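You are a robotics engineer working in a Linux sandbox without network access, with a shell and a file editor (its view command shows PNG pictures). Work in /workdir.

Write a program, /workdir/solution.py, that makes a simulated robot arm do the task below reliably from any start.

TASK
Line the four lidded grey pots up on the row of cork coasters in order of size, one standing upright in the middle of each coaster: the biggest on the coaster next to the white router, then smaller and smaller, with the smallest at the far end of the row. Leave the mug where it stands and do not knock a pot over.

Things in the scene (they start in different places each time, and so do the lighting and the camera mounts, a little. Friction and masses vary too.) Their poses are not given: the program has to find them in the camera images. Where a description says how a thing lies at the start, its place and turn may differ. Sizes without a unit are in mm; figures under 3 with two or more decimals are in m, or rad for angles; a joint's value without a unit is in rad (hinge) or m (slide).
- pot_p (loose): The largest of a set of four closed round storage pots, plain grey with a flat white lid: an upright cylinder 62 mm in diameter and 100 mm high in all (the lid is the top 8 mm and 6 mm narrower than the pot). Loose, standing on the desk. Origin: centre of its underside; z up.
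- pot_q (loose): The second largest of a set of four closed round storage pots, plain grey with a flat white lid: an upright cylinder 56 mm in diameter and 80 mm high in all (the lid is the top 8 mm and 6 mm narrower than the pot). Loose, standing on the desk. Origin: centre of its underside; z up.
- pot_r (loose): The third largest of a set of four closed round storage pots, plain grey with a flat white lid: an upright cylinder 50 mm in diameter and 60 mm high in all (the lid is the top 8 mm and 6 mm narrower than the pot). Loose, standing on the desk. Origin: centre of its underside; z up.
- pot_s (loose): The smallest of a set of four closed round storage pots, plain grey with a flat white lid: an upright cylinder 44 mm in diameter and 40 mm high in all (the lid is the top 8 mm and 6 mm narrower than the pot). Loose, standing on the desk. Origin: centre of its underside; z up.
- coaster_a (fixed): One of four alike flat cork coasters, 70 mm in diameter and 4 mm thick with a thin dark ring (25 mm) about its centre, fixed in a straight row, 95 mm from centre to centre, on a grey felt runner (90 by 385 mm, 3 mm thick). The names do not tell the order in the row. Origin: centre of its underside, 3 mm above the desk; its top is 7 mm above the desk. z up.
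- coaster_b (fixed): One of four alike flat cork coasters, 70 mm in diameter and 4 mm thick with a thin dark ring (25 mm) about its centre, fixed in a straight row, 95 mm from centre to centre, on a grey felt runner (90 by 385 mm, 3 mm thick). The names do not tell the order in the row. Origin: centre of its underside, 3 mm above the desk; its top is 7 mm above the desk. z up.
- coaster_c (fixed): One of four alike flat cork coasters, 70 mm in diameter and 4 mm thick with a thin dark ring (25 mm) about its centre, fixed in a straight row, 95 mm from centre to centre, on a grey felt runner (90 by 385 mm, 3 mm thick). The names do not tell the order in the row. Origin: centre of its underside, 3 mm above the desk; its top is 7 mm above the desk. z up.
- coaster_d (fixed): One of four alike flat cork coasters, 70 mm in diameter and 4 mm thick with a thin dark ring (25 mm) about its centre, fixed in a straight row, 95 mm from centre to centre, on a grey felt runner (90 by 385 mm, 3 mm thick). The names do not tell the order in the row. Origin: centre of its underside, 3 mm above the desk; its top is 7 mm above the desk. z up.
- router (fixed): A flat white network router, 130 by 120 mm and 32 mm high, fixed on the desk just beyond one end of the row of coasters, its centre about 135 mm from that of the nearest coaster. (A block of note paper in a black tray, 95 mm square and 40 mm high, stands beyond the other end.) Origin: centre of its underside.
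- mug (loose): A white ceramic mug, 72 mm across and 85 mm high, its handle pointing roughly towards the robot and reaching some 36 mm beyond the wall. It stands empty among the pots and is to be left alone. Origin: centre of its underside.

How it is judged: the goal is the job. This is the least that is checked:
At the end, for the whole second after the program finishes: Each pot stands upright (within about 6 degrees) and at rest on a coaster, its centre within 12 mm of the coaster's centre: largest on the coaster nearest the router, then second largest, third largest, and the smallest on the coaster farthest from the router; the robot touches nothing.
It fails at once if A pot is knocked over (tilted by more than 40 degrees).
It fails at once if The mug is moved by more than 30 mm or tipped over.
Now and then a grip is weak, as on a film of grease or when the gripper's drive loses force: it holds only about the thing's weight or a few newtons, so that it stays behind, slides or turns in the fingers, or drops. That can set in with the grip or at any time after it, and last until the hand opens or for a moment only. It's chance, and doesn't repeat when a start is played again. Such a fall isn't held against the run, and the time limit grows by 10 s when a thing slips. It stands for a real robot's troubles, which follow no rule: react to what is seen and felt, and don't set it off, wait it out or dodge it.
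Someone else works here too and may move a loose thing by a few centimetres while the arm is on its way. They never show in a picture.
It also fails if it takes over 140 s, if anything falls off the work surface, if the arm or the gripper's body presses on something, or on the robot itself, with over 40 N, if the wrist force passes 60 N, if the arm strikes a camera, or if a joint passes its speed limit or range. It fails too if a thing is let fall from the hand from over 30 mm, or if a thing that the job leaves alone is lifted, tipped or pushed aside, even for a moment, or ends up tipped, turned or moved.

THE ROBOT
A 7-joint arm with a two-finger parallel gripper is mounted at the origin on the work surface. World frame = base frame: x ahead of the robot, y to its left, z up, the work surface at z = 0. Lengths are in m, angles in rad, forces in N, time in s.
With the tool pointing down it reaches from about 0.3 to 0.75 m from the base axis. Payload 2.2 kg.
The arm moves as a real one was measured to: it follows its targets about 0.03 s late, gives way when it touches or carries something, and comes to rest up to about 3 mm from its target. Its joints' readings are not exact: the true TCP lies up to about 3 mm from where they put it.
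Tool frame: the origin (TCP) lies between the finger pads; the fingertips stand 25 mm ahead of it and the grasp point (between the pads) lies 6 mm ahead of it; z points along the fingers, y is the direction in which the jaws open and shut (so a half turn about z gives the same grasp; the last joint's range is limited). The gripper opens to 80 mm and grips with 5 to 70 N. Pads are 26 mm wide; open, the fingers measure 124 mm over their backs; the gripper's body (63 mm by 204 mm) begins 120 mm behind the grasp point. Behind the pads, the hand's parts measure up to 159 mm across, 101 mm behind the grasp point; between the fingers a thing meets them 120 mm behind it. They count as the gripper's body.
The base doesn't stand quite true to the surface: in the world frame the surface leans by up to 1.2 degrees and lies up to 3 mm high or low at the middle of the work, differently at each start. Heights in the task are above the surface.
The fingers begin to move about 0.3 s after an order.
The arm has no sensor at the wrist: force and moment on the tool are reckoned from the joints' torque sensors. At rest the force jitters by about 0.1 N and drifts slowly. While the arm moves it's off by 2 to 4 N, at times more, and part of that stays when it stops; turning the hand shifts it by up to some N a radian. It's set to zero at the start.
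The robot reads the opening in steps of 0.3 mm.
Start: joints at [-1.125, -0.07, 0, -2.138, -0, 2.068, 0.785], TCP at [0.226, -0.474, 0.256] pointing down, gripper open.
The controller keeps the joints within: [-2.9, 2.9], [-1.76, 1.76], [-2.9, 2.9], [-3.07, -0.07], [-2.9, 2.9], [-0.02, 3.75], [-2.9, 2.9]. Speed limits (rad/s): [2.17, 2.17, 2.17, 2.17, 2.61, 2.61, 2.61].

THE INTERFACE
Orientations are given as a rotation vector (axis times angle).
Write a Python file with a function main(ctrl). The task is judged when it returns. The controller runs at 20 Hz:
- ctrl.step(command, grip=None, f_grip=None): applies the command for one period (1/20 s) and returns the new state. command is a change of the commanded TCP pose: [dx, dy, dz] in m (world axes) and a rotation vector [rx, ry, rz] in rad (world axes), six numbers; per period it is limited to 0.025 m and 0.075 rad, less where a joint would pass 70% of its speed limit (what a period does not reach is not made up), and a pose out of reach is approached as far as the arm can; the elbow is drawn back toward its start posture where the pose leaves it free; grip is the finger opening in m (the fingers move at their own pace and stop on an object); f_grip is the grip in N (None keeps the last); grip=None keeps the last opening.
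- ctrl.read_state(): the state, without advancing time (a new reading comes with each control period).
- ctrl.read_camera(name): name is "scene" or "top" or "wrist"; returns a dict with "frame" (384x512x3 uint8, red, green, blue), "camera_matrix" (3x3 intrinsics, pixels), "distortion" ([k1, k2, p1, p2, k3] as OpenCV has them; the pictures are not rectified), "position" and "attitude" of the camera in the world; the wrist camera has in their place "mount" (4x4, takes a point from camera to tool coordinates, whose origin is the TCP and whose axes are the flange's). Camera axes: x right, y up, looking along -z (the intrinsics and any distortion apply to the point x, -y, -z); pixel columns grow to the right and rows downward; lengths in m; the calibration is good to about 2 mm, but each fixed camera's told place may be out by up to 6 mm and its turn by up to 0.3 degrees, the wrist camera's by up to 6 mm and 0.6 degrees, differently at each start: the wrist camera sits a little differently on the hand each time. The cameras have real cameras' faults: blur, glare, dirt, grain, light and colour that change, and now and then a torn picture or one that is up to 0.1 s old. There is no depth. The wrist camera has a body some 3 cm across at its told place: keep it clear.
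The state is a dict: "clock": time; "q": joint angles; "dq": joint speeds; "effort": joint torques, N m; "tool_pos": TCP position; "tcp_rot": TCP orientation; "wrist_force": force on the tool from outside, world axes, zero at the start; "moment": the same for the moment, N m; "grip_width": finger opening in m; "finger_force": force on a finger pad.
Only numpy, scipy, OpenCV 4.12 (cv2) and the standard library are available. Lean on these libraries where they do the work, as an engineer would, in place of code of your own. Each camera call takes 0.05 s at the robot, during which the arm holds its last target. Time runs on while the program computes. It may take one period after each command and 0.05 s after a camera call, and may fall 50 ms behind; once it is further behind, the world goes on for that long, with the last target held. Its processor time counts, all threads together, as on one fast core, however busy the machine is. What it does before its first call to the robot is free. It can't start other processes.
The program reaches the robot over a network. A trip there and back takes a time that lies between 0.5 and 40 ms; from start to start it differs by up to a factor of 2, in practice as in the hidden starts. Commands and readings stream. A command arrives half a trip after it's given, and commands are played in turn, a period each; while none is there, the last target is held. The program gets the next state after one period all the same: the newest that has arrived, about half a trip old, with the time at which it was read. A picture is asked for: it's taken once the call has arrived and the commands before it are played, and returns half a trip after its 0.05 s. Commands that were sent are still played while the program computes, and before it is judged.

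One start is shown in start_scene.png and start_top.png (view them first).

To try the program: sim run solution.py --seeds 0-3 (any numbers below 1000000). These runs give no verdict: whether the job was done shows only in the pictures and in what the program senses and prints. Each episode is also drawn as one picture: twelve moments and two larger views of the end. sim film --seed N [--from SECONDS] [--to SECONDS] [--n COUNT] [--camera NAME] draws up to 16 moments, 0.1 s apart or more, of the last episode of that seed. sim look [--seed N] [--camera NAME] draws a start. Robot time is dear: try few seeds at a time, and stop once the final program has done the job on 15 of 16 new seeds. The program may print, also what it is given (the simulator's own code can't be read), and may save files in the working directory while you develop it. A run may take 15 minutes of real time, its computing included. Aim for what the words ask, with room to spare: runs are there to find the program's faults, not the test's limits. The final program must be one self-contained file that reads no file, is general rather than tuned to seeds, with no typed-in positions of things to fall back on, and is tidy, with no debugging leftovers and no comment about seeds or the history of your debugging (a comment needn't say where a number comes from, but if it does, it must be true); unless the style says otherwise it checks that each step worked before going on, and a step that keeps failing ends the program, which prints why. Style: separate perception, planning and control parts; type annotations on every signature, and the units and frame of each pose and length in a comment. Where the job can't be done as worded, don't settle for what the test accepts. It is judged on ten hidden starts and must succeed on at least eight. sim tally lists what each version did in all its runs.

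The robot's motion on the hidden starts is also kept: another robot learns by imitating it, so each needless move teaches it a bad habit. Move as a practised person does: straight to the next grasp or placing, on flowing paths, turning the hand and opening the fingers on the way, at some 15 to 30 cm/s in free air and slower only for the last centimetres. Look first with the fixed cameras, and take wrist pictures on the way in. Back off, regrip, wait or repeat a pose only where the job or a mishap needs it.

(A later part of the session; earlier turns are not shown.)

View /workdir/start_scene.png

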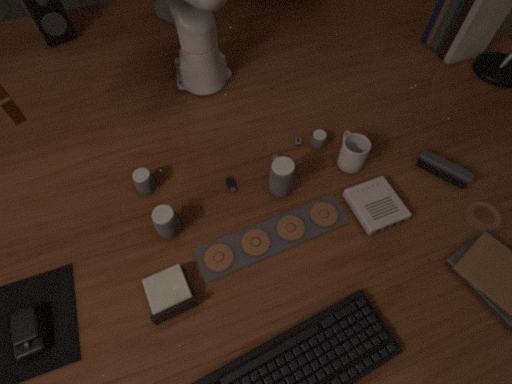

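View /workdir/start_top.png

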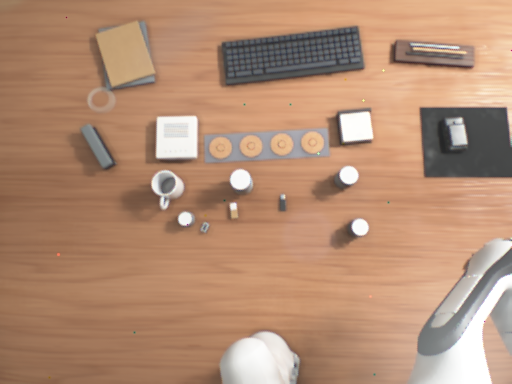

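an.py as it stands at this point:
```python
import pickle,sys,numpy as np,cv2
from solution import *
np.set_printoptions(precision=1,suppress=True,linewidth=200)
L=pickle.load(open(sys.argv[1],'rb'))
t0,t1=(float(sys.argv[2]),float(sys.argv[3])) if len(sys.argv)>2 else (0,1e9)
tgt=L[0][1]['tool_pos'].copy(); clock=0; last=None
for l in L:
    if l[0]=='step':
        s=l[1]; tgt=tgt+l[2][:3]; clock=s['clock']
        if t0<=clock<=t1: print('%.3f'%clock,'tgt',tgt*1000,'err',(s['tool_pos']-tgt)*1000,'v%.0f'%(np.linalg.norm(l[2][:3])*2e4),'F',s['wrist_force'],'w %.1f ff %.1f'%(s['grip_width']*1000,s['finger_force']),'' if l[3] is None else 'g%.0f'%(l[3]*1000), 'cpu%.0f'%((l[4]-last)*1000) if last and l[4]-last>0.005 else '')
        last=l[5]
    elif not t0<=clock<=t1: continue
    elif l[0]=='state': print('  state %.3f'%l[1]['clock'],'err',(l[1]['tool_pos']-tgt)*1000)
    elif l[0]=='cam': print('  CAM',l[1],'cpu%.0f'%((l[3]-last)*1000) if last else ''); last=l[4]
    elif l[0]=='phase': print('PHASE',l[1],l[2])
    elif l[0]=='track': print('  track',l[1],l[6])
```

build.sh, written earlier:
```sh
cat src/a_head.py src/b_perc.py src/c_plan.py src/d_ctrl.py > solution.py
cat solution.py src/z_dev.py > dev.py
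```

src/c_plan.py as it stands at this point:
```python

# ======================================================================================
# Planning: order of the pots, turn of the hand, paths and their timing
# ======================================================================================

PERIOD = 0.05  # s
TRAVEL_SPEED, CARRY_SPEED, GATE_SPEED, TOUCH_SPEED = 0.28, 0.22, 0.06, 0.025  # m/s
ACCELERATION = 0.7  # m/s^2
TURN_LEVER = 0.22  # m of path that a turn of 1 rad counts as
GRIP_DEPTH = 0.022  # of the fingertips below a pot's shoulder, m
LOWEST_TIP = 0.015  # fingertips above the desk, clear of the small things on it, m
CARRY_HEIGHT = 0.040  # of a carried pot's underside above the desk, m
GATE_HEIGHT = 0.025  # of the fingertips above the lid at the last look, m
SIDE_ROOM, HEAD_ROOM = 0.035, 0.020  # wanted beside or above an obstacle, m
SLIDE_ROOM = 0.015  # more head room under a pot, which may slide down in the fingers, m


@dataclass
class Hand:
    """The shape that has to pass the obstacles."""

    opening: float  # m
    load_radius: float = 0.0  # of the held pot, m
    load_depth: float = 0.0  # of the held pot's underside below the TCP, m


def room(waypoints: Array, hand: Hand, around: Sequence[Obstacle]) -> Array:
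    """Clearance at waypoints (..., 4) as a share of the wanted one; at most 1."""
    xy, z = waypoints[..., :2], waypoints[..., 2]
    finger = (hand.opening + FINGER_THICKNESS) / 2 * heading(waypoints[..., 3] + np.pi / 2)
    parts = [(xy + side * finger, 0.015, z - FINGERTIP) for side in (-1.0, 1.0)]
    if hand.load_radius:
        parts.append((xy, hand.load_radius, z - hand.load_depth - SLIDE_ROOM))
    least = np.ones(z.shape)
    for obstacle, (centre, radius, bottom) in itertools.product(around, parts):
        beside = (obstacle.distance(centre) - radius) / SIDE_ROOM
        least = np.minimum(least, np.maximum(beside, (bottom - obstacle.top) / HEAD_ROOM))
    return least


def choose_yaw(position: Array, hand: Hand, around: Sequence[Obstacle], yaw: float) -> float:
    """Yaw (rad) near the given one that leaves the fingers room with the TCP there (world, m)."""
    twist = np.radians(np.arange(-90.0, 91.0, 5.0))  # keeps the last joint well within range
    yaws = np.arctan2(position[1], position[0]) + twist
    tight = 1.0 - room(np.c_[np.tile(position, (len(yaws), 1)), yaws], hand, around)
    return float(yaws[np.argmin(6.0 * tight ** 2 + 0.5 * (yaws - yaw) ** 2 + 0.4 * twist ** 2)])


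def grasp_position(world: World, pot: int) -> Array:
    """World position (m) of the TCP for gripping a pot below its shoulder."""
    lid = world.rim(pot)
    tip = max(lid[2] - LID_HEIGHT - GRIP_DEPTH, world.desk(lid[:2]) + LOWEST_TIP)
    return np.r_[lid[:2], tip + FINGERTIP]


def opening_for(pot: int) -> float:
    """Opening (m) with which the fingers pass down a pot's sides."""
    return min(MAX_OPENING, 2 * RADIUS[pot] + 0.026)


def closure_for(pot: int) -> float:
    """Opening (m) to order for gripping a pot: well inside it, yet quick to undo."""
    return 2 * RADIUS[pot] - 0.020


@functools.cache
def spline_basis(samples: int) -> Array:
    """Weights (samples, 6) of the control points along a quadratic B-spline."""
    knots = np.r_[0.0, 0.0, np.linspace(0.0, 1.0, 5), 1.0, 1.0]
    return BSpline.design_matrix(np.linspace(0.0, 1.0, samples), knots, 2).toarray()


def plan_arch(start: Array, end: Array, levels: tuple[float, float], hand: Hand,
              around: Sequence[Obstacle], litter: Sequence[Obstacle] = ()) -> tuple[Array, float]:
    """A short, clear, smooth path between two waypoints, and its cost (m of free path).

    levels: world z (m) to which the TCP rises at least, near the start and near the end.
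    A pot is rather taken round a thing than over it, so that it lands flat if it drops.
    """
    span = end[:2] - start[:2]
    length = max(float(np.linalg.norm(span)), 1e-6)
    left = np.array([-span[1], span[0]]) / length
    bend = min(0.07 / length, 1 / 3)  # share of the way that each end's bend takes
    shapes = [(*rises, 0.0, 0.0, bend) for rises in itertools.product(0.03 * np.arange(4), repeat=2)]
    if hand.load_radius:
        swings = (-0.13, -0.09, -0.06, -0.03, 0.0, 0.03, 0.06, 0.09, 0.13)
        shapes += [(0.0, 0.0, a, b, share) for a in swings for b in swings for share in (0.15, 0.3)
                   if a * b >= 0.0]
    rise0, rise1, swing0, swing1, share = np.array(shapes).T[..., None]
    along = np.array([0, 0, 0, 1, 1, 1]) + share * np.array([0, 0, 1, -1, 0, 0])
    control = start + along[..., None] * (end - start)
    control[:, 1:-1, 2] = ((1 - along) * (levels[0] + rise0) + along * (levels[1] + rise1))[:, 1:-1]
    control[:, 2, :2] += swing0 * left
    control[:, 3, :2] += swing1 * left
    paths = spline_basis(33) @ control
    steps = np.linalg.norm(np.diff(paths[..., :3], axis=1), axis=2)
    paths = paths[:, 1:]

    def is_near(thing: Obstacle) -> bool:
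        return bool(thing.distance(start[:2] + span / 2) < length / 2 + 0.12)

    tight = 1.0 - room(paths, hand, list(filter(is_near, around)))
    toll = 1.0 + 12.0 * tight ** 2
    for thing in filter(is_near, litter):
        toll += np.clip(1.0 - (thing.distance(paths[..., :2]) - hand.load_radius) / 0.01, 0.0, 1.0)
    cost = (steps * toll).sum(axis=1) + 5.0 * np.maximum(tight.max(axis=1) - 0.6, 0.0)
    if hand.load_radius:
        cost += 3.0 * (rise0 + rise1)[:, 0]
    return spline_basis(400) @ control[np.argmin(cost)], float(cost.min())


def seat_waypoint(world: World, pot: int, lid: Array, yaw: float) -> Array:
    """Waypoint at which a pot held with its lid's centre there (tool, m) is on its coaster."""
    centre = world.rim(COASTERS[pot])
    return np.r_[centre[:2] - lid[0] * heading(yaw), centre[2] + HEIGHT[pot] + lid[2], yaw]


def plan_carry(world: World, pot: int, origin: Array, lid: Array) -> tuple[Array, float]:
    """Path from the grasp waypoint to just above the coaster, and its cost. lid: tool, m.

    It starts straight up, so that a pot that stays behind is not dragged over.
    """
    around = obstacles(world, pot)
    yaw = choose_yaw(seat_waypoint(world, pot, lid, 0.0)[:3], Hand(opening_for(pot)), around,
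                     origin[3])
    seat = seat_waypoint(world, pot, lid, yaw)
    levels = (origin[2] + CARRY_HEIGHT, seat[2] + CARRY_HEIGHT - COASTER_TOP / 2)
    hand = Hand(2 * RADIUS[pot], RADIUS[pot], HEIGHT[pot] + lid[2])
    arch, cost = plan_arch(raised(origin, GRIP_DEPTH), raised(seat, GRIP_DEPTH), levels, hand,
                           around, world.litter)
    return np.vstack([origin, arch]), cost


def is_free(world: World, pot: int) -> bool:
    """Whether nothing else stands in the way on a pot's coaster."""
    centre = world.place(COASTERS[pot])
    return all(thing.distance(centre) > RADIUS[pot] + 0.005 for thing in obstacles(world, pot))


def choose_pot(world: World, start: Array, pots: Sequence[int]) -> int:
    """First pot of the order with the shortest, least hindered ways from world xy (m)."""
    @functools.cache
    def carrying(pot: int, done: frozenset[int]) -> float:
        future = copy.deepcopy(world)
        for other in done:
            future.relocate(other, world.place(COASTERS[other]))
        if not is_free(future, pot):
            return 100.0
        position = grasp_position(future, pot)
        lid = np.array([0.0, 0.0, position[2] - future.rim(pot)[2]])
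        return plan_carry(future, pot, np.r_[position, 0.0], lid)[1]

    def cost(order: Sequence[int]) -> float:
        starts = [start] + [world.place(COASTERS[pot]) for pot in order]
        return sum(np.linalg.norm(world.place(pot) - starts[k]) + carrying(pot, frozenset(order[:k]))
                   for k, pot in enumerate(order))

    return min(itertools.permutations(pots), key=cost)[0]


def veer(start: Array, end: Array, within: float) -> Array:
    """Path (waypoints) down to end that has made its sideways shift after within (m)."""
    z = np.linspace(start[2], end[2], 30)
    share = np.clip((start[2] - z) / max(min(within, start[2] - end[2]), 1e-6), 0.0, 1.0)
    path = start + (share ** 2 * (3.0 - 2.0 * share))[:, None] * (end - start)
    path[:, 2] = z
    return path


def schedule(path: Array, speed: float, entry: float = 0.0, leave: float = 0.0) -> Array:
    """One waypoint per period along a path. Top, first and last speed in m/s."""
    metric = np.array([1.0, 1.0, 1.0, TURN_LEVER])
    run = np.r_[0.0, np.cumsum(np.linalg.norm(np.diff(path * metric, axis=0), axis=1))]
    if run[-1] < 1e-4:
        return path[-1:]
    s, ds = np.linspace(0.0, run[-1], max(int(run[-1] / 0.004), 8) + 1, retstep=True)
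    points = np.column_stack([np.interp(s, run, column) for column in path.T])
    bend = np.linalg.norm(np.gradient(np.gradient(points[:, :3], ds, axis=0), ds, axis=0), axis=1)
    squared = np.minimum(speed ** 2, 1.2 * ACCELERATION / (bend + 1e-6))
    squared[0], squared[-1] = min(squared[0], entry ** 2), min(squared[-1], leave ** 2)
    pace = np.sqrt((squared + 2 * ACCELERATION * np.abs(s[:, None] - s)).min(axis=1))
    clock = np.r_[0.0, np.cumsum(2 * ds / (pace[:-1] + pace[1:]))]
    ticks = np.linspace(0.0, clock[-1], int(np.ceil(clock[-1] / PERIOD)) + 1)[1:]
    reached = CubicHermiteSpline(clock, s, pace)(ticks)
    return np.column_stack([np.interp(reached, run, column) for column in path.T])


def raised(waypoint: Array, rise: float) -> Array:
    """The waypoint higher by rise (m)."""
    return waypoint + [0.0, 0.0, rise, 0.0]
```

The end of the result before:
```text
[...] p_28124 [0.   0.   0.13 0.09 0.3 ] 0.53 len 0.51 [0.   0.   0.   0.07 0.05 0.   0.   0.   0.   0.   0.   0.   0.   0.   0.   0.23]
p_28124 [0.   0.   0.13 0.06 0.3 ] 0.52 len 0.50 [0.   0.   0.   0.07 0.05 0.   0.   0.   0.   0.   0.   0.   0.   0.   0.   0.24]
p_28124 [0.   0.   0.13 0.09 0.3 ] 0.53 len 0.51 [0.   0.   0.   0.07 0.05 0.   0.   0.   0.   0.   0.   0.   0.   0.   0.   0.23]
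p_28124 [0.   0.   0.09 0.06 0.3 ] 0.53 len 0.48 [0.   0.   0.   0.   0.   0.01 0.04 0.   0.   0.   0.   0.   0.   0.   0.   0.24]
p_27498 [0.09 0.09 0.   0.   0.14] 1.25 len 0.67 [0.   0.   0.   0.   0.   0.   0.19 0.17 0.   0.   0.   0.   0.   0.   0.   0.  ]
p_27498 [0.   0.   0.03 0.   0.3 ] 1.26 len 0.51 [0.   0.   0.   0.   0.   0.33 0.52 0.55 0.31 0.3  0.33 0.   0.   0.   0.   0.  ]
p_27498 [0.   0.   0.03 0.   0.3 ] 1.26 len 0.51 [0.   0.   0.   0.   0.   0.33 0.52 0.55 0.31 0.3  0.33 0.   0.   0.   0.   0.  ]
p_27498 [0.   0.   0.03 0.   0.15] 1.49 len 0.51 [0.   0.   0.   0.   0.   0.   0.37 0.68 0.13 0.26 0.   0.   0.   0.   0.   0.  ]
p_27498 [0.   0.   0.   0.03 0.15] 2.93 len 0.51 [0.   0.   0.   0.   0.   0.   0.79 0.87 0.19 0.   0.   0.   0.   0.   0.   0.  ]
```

```bash
cd /workdir; sed -i 's/swings = (-0.13.*/swings = (-0.13, -0.09, -0.06, -0.035, -0.015, 0.0, 0.015, 0.035, 0.06, 0.09, 0.13)/; s/SIDE_ROOM, HEAD_ROOM = 0.035/SIDE_ROOM, HEAD_ROOM = 0.030/' src/c_plan.py; sh build.sh; python3 t3.py | grep -o 'up[0-9]* room[0-9./]*' | tr '\n' ' '; sim run dev.py --seeds 1-4
```

```text
up43 room1.00/0.60/0.97 up43 room1.00/1.00/1.00 up41 room1.00/0.97/0.88 up40 room1.00/1.00/1.00 up40 room1.00/0.97/1.00 up41 room0.85/1.00/1.00 up41 room1.00/0.89/1.00 up40 room1.00/0.90/0.96 up46 room1.00/0.79/1.00 up41 room1.00/1.00/0.88 up40 room1.00/0.43/1.00 up41 room1.00/0.87/0.88 up44 room1.00/1.00/1.00 up44 room1.00/1.00/1.00 up44 room1.00/0.88/0.89 up129 room1.00/0.40/0.98 up42 room1.00/1.00/0.73 up42 room1.00/0.81/0.92 up42 room1.00/1.00/0.91 up41 room1.00/0.88/1.00 up42 room1.00/1.00/1.00 up40 room1.00/0.98/0.92 up39 room1.00/1.00/0.91 up41 room1.00/0.95/0.97 up42 room1.00/1.00/1.00 up41 room1.00/1.00/1.00 up41 room1.00/0.96/0.93 up42 room1.00/0.80/0.99 up44 room1.00/1.00/1.00 up41 room1.00/1.00/1.00 up43 room1.00/1.00/0.89 up46 room1.00/0.97/0.90 up41 room1.00/0.82/1.00 up42 room1.00/0.99/0.90 up43 room1.00/0.91/0.97 up43 room1.00/0.81/0.90 seed 1: ran (25.41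 s, 0.64 s of it while the program computed)
  peaks (forces smoothed over 0.04 s; joint_speed as a share of its limit): {'wrist_N': 6.32, 'joint_speed': 0.44}
  printed:
    held [-0.001  -0.     -0.0049] [-0.0013 -0.0029 -0.0049] 29.9759142100811 0.053436
    pot_q stands 2.3 mm from its coaster's centre
    held [-0.0006 -0.     -0.0001] [-0.0005 -0.0001 -0.0001] 29.992014169692993 0.041172
    pot_s stands 1.5 mm from its coaster's centre
    held [-0.0008 -0.     -0.005 ] [-0.0012 -0.0001 -0.005 ] 29.99491810798645 0.047304
    pot_r stands 1.5 mm from its coaster's centre
    held [-0.0005 -0.     -0.0049] [-0.0008 -0.     -0.0049] 29.989582747220993 0.059276
    pot_p stands 2.0 mm from its coaster's centre
    All four pots stand on their coasters.
    data/r_29353.pkl clock 24.05
seed 2: ran (27.42 s, 0.68 s of it while the program computed)
  peaks (forces smoothed over 0.04 s; joint_speed as a share of its limit): {'wrist_N': 6.92, 'joint_speed': 0.46}; upsets: ['pot_p was moved 19 mm at 8.1 s']
  printed:
    held [-0.0013  0.     -0.0043] [-0.0017 -0.0011 -0.0043] 29.99515637755394 0.047304
    pot_r stands 1.4 mm from its coaster's centre
    held [-0.0002 -0.     -0.0006] [-0.0011  0.0002 -0.0006] 29.990808069705963 0.041172
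    pot_s stands 0.9 mm from its coaster's centre
    held [-0.0003 -0.     -0.005 ] [-0.0006 -0.0001 -0.005 ] 29.992917627096176 0.052268
    pot_q stands 1.3 mm from its coaster's centre
    held [-0.0001 -0.     -0.0051] [-0.0004 -0.0001 -0.0051] 29.993062242865562 0.0584
    pot_p stands 0.4 mm from its coaster's centre
    All four pots stand on their coasters.
    data/r_28124.pkl clock 26.075
seed 3: ran (27.1 s, 0.58 s of it while the program computed)
  peaks (forces smoothed over 0.04 s; joint_speed as a share of its limit): {'wrist_N': 9.7, 'joint_speed': 0.48}; upsets: ['pot_p was moved 25 mm at 9.7 s']
  printed:
    held [-0.0009 -0.      0.0002] None 29.991036504507065 0.04088
    pot_s: it is not to be seen where it was set down
    held [-0.001  -0.     -0.0049] [-0.0056  0.0011  0.0095] 29.99706342816353 0.051392
    pot_q stands 3.9 mm from its coaster's centre
    held [-0.0007 -0.     -0.0048] [-0.0005  0.0006 -0.0048] 29.997537285089493 0.058108
    pot_p stands 1.9 mm from its coaster's centre
    held [-0.0008 -0.     -0.0051] [-0.0007  0.0001 -0.0051] 29.997988790273666 0.046135999999999996
    pot_r stands 0.6 mm from its coaster's centre
    All four pots stand on their coasters.
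    data/r_27498.pkl clock 25.8
seed 4: ran (24.18 s, 0.59 s of it while the program computed)
  peaks (forces smoothed over 0.04 s; joint_speed as a share of its limit): {'wrist_N': 6.46, 'joint_speed': 0.37}
  printed:
    held [-0.0006 -0.     -0.0004] [-0.0014  0.0014 -0.0004] 29.991379380226135 0.041172
    pot_s stands 1.6 mm from its coaster's centre
    held [-0.0007 -0.     -0.0049] [-0.0009  0.0003 -0.0049] 29.990051239728928 0.047304
    pot_r stands 1.7 mm from its coaster's centre
    held [-0.0009 -0.     -0.005 ] [-0.001   0.0002 -0.005 ] 29.992748647928238 0.053436
    pot_q stands 1.8 mm from its coaster's centre
    held [-0.0007 -0.     -0.0051] [-0.0007 -0.     -0.0051] 29.99375358223915 0.059567999999999996
    pot_p stands 1.2 mm from its coaster's centre
    All four pots stand on their coasters.
    data/r_28896.pkl clock 22.8833
seed 1 drawn, picture: /workdir/pics/film_14_1.png
seed 2 drawn, picture: /workdir/pics/film_14_2.png
seed 3 drawn, picture: /workdir/pics/film_14_3.png
seed 4 drawn, picture: /workdir/pics/film_14_4.png
4 run
```

```bash
cd /workdir; python3 zv.py data/r_27498.pkl; python3 an.py data/r_27498.pkl 9.0 13.2 | cut -c1-150
```

View /workdir/data/wv.png

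View /workdir/pics/film_14_3.png

```text
9.017 tgt [ 470.7 -161.9   73.3] err [ 0.5 -0.6 -0. ] v0 F [-0.3  1.8 -2.3] w 58.4 ff 0.5 g36 
9.067 tgt [ 470.7 -161.9   73.3] err [ 0.6 -0.5 -0. ] v0 F [-1.   1.5 -2.5] w 53.7 ff 16.6 g36 
9.117 tgt [ 470.7 -161.9   73.3] err [ 0.6 -0.5 -0. ] v0 F [-0.8  1.4 -2.5] w 53.1 ff 30.0 g36 
PHASE carry (1, array([-0., -0., -0.]))
9.167 tgt [ 470.7 -161.9   74.1] err [ 0.6 -0.5 -0.9] v17 F [-0.9  1.5 -2.7] w 53.1 ff 30.0 g36 
9.217 tgt [ 470.7 -161.9   76.6] err [ 0.6 -0.5 -3.2] v50 F [-1.2  1.2 -4.7] w 53.1 ff 30.0 g36 
9.267 tgt [ 470.7 -161.9   80.8] err [ 0.4 -0.7 -6.4] v84 F [-1.6  0.3 -6.1] w 53.1 ff 30.0 g36 
9.317 tgt [ 470.7 -161.9   86.7] err [ 0.4 -0.9 -9.1] v118 F [-1.4  1.1 -7.5] w 53.1 ff 30.0 g36 
9.367 tgt [ 470.7 -161.9   94. ] err [  0.7  -1.3 -10.4] v146 F [-1.5 -1.3 -8.2] w 53.1 ff 30.0 g36 
9.417 tgt [ 471.3 -161.4  100.4] err [ 0.5 -2.2 -8.4] v130 F [-0.  -1.6 -5.4] w 53.1 ff 30.0 g36 
9.467 tgt [ 473.3 -159.3  105.2] err [-1.1 -3.8 -4.1] v112 F [-2.1 -1.9 -3.6] w 53.1 ff 30.0 g36 
9.517 tgt [ 476.9 -155.9  109. ] err [-3.4 -5.6 -0.4] v125 F [-1.3 -2.4 -2. ] w 53.1 ff 30.0 g36 
9.567 tgt [ 482.1 -150.8  111.8] err [-5.8 -7.   1.4] v155 F [-1.4 -3.1 -2.8] w 53.1 ff 30.0 g36 
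9.617 tgt [ 488.7 -144.4  113.6] err [-7.6 -7.7  1.7] v188 F [-2.7 -3.7 -2.2] w 53.1 ff 30.0 g36 
9.667 tgt [ 496.2 -137.1  114.2] err [-8.3 -7.2  1.3] v209 F [-2.3 -2.7 -2.9] w 53.1 ff 30.0 g36 
9.717 tgt [ 503.7 -129.7  114.5] err [-7.6 -5.5  0.4] v210 F [-1.3 -2.3 -2.7] w 53.1 ff 30.0 g36 
9.767 tgt [ 511.2 -122.4  114.8] err [-6.4 -3.8 -0.8] v210 F [-0.9 -0.5 -3.8] w 52.6 ff 23.8 g36 
9.817 tgt [ 518.8 -115.1  115.1] err [-5.6 -3.  -1.6] v210 F [-0.6 -0.5 -4.1] w 53.1 ff 15.1 g36 
9.867 tgt [ 526.3 -107.7  115.4] err [-5.4 -3.4 -1.7] v210 F [-1.6 -1.2 -4.6] w 51.4 ff 30.0 g36 
9.917 tgt [ 533.8 -100.4  115.7] err [-5.8 -4.3 -1.5] v210 F [-2.5 -1.5 -3.8] w 51.4 ff 30.0 g36 
9.967 tgt [541.3 -93.1 116. ] err [-6.2 -5.  -1. ] v210 F [-2.6 -2.7 -3.2] w 51.4 ff 30.0 g36 
10.017 tgt [548.9 -85.7 116.3] err [-6.5 -5.3 -0.5] v210 F [-1.2 -0.7 -2.7] w 51.4 ff 30.0 g36 
10.067 tgt [556.4 -78.4 116.6] err [-6.5 -5.1 -0.4] v210 F [-2.2 -1.  -5.3] w 51.4 ff 30.0 g36 
10.117 tgt [563.9 -71.1 116.9] err [-6.5 -4.6 -0.5] v210 F [-2.1 -2.1 -3.2] w 51.4 ff 30.0 g36 
10.167 tgt [571.4 -63.7 117.2] err [-6.5 -4.2 -0.8] v210 F [-1.3 -1.5 -3.2] w 51.4 ff 30.0 g36 
10.217 tgt [579.  -56.4 117.4] err [-6.4 -4.2 -1. ] v210 F [-1.8 -2.3 -4.9] w 51.4 ff 30.0 g36 
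10.267 tgt [586.5 -49.1 117.7] err [-6.4 -4.3 -1.2] v210 F [-1.3 -2.9 -4.6] w 51.4 ff 30.0 g36 
10.317 tgt [594.  -41.7 118. ] err [-6.5 -4.6 -1.2] v210 F [-2.1 -0.8 -4.8] w 51.4 ff 30.0 g36 
10.367 tgt [601.4 -34.5 118. ] err [-6.5 -4.7 -0.8] v207 F [-3.5 -1.6 -4.7] w 51.4 ff 30.0 g36 
10.417 tgt [607.9 -28.2 117. ] err [-5.6 -3.9  0.3] v181 F [-3.3 -0.5 -3.6] w 51.4 ff 30.0 g36 
10.467 tgt [613.  -23.2 115.1] err [-4.2 -2.2  1.6] v148 F [-2.6 -1.2 -2.1] w 51.4 ff 30.0 g36 
10.517 tgt [616.6 -19.7 112.1] err [-2.6 -0.3  2.6] v116 F [-0.4  0.3 -1.7] w 51.4 ff 30.0 g36 
10.567 tgt [618.6 -17.8 108.2] err [-1.2  1.5  3.2] v97 F [-0.2  0.8 -2.6] w 51.4 ff 30.0 g36 
10.617 tgt [619.  -17.3 104.5] err [-0.5  2.5  2.4] v75 F [ 0.   0.4 -2.6] w 51.4 ff 30.0 g36 
  CAM wrist cpu0
  state 10.675 err [-0.5  1.8 -2.6]
  track wrist [3, 4, 5, 7]
10.725 tgt [620.9 -17.6 103.5] err [-2.2  0.2 -3.5] v43 F [-0.8 -1.  -5.5] w 51.4 ff 30.0 g36 cpu45
10.775 tgt [623.  -18.  102.8] err [-3.2 -1.  -2.5] v44 F [-1.5 -1.  -4.5] w 51.4 ff 30.0 g36 
10.825 tgt [624.1 -18.1 102.1] err [-2.3 -1.5 -0.4] v27 F [-2.3 -0.4 -3.1] w 51.4 ff 30.0 g36 
10.875 tgt [624.1 -18.1 100.9] err [-0.4 -1.4  1.6] v24 F [-0.6 -1.1 -1.9] w 51.4 ff 30.0 g36 
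10.925 tgt [624.1 -18.1  99.7] err [ 0.1 -1.   2.1] v24 F [-1.4 -0.1 -1.3] w 51.4 ff 30.0 g36 
10.975 tgt [624.1 -18.1  98.5] err [-0.6 -0.6  1.3] v24 F [-1.   0.2 -3.6] w 51.4 ff 30.0 g36 
11.025 tgt [624.1 -18.1  97.3] err [-1.3 -0.4  0.2] v24 F [-0.1 -1.  -3.6] w 51.4 ff 30.0 g36 
11.075 tgt [624.1 -18.1  96.1] err [-1.2 -0.7 -0.4] v24 F [-0.3 -0.7 -3.8] w 51.4 ff 30.0 g36 
11.125 tgt [624.1 -18.1  94.9] err [-0.7 -1.  -0.3] v24 F [-0.  -0.4 -3.1] w 51.4 ff 30.0 g36 
11.175 tgt [624.1 -18.1  93.7] err [-0.4 -1.3  0.2] v24 F [-0.4 -0.8 -2.8] w 51.4 ff 30.0 g36 
11.225 tgt [624.1 -18.1  92.5] err [-0.5 -1.4  0.6] v24 F [-0.8 -1.3 -2.5] w 51.4 ff 30.0 g36 
11.275 tgt [624.1 -18.1  91.3] err [-0.8 -1.3  0.9] v24 F [-0.9 -0.8 -3.4] w 51.4 ff 30.0 g36 
11.325 tgt [624.1 -18.1  90.1] err [-0.9 -1.1  0.9] v24 F [-0.6 -1.2 -4.2] w 51.4 ff 30.0 g36 
11.375 tgt [624.1 -18.1  88.9] err [-0.9 -1.1  1.5] v24 F [-3.1 -0.3  2.2] w 51.4 ff 30.0 g36 
PHASE release (1,)
11.425 tgt [624.1 -18.1  88.9] err [-0.8 -1.1  1.5] v0 F [-3.1 -0.6  1.8] w 51.4 ff 30.0 g80 
  CAM scene cpu0
  state 11.483 err [-0.8 -1.1  1.5]
  track scene [2, 3]
  CAM top cpu27
  state 11.542 err [-0.8 -1.1  1.5]
  track top [0, 2, 3]
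11.592 tgt [624.1 -18.1  88.9] err [-0.8 -1.1  1.5] v0 F [-3.4 -0.5  2. ] w 51.4 ff 30.0 g80 cpu26
11.642 tgt [624.1 -18.1  88.9] err [-0.8 -1.1  1.5] v0 F [-3.4 -0.3  2. ] w 51.4 ff 30.0 g80 
11.692 tgt [624.1 -18.1  88.9] err [-0.9 -1.1  1.5] v0 F [-3.4 -0.3  1.9] w 51.7 ff 25.6 g80 
11.742 tgt [624.1 -18.1  88.9] err [-0.9 -1.1  1.5] v0 F [-2.9 -0.3  1.1] w 54.3 ff 4.1 g80 
11.792 tgt [624.1 -18.1  88.9] err [-0.8 -1.1  1.3] v0 F [-1.6 -0.8 -2.1] w 58.4 ff 0.0 g80 
11.842 tgt [624.1 -18.1  88.9] err [-0.4 -1.1  1. ] v0 F [-1.5 -0.5 -2.5] w 63.1 ff 0.0 g80 
  CAM wrist cpu0
  state 11.908 err [-0.3 -1.   0.6]
  track wrist [1, 3, 4, 7]
PHASE approach (0,)
11.958 tgt [624.1 -18.1  89.7] err [-0.3 -1.  -0.3] v17 F [-1.   0.1 -2.5] w 74.5 ff 0.0 g80 cpu54
12.008 tgt [624.1 -18.1  92.3] err [-0.1 -1.  -2.6] v51 F [-1.6 -0.  -3.3] w 78.0 ff 0.0 g80 
12.058 tgt [624.1 -18.1  96.6] err [ 0.6 -1.1 -5.5] v85 F [-1.7 -0.8 -4. ] w 79.4 ff 0.0 g80 
12.108 tgt [624.1 -18.1 102.6] err [ 1.3 -1.3 -8. ] v120 F [ 0.1 -0.2 -5. ] w 79.7 ff 0.0 g80 
12.158 tgt [624.1 -18.1 110.2] err [ 1.7 -1.4 -9.6] v153 F [-0.2 -0.5 -6. ] w 80.0 ff 0.0 g80 
12.208 tgt [624.1 -18.1 118.3] err [ 1.8 -1.4 -8.9] v161 F [-2.  -0.2 -4. ] w 80.0 ff 0.0 g80 
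12.258 tgt [622.9 -16.9 124.6] err [ 2.6 -2.3 -5.2] v132 F [ 0.4 -2.4 -1.2] w 80.0 ff 0.0 g80 
12.308 tgt [620.4 -14.3 129.8] err [ 4.  -3.9 -1.3] v127 F [-0.3 -2.2 -2.2] w 80.0 ff 0.0 g80 
12.358 tgt [616.2 -10.1 134.3] err [ 5.6 -5.8  0.9] v147 F [-0.5 -2.7 -0.4] w 80.0 ff 0.0 g80 
12.408 tgt [610.5  -4.3 137.8] err [ 7.3 -7.5  1. ] v179 F [ 0.5 -3.9 -0.3] w 80.0 ff 0.0 g80 
12.458 tgt [603.2   3.1 140.3] err [ 8.4 -8.4 -0.1] v212 F [ 0.8 -3.  -2.9] w 80.0 ff 0.0 g80 
12.508 tgt [594.7  11.7 142. ] err [ 9.  -8.5 -1.1] v245 F [-0.4 -1.8 -3.1] w 80.0 ff 0.0 g80 
12.558 tgt [585.4  21.2 143.8] err [ 9.5 -7.9 -1.9] v267 F [ 1.8 -1.7 -2.9] w 80.0 ff 0.0 g80 
12.608 tgt [576.1  30.7 145.5] err [ 9.3 -6.9 -1.9] v268 F [ 0.5 -2.2 -4.4] w 80.0 ff 0.0 g80 
12.658 tgt [566.8  40.2 147.2] err [ 8.5 -6.  -1.4] v268 F [-1.2 -2.4 -2.5] w 80.0 ff 0.0 g80 
12.708 tgt [557.5  49.6 149. ] err [ 7.8 -5.8 -0.6] v268 F [-0.4 -2.4 -2.4] w 80.0 ff 0.0 g80 
12.758 tgt [548.1  59.1 150.7] err [ 7.4 -6.2 -0.1] v268 F [-0.7 -1.5 -1.3] w 80.0 ff 0.0 g80 
12.808 tgt [538.8  68.6 152.4] err [ 7.4 -6.7 -0.1] v268 F [-0.7 -1.3  0.3] w 80.0 ff 0.0 g80 
12.858 tgt [529.5  78.1 154.2] err [ 7.6 -7.  -0.4] v268 F [-0.2 -1.  -2.5] w 80.0 ff 0.0 g80 
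12.908 tgt [520.1  87.6 155.9] err [ 7.8 -7.1 -0.9] v268 F [ 1.4 -2.9 -3.2] w 80.0 ff 0.0 g80 
12.958 tgt [510.8  97.1 157.6] err [ 7.9 -6.9 -1.2] v268 F [ 0.6 -2.  -2.9] w 80.0 ff 0.0 g80 
13.008 tgt [501.5 106.6 159.4] err [ 7.9 -6.7 -1.3] v268 F [-0.3 -1.5 -2.4] w 80.0 ff 0.0 g80 
13.058 tgt [492.1 116.1 161.1] err [ 7.7 -6.5 -1.1] v268 F [-0.2 -0.7 -1.9] w 80.0 ff 0.0 g80 
13.108 tgt [482.8 125.6 162.8] err [ 7.6 -6.5 -0.9] v268 F [-0.8 -2.7 -1.6] w 80.0 ff 0.0 g80 
13.158 tgt [473.8 134.7 164.5] err [ 7.3 -6.3 -0.6] v259 F [-0.3 -1.  -2.2] w 80.0 ff 0.0 g80
```

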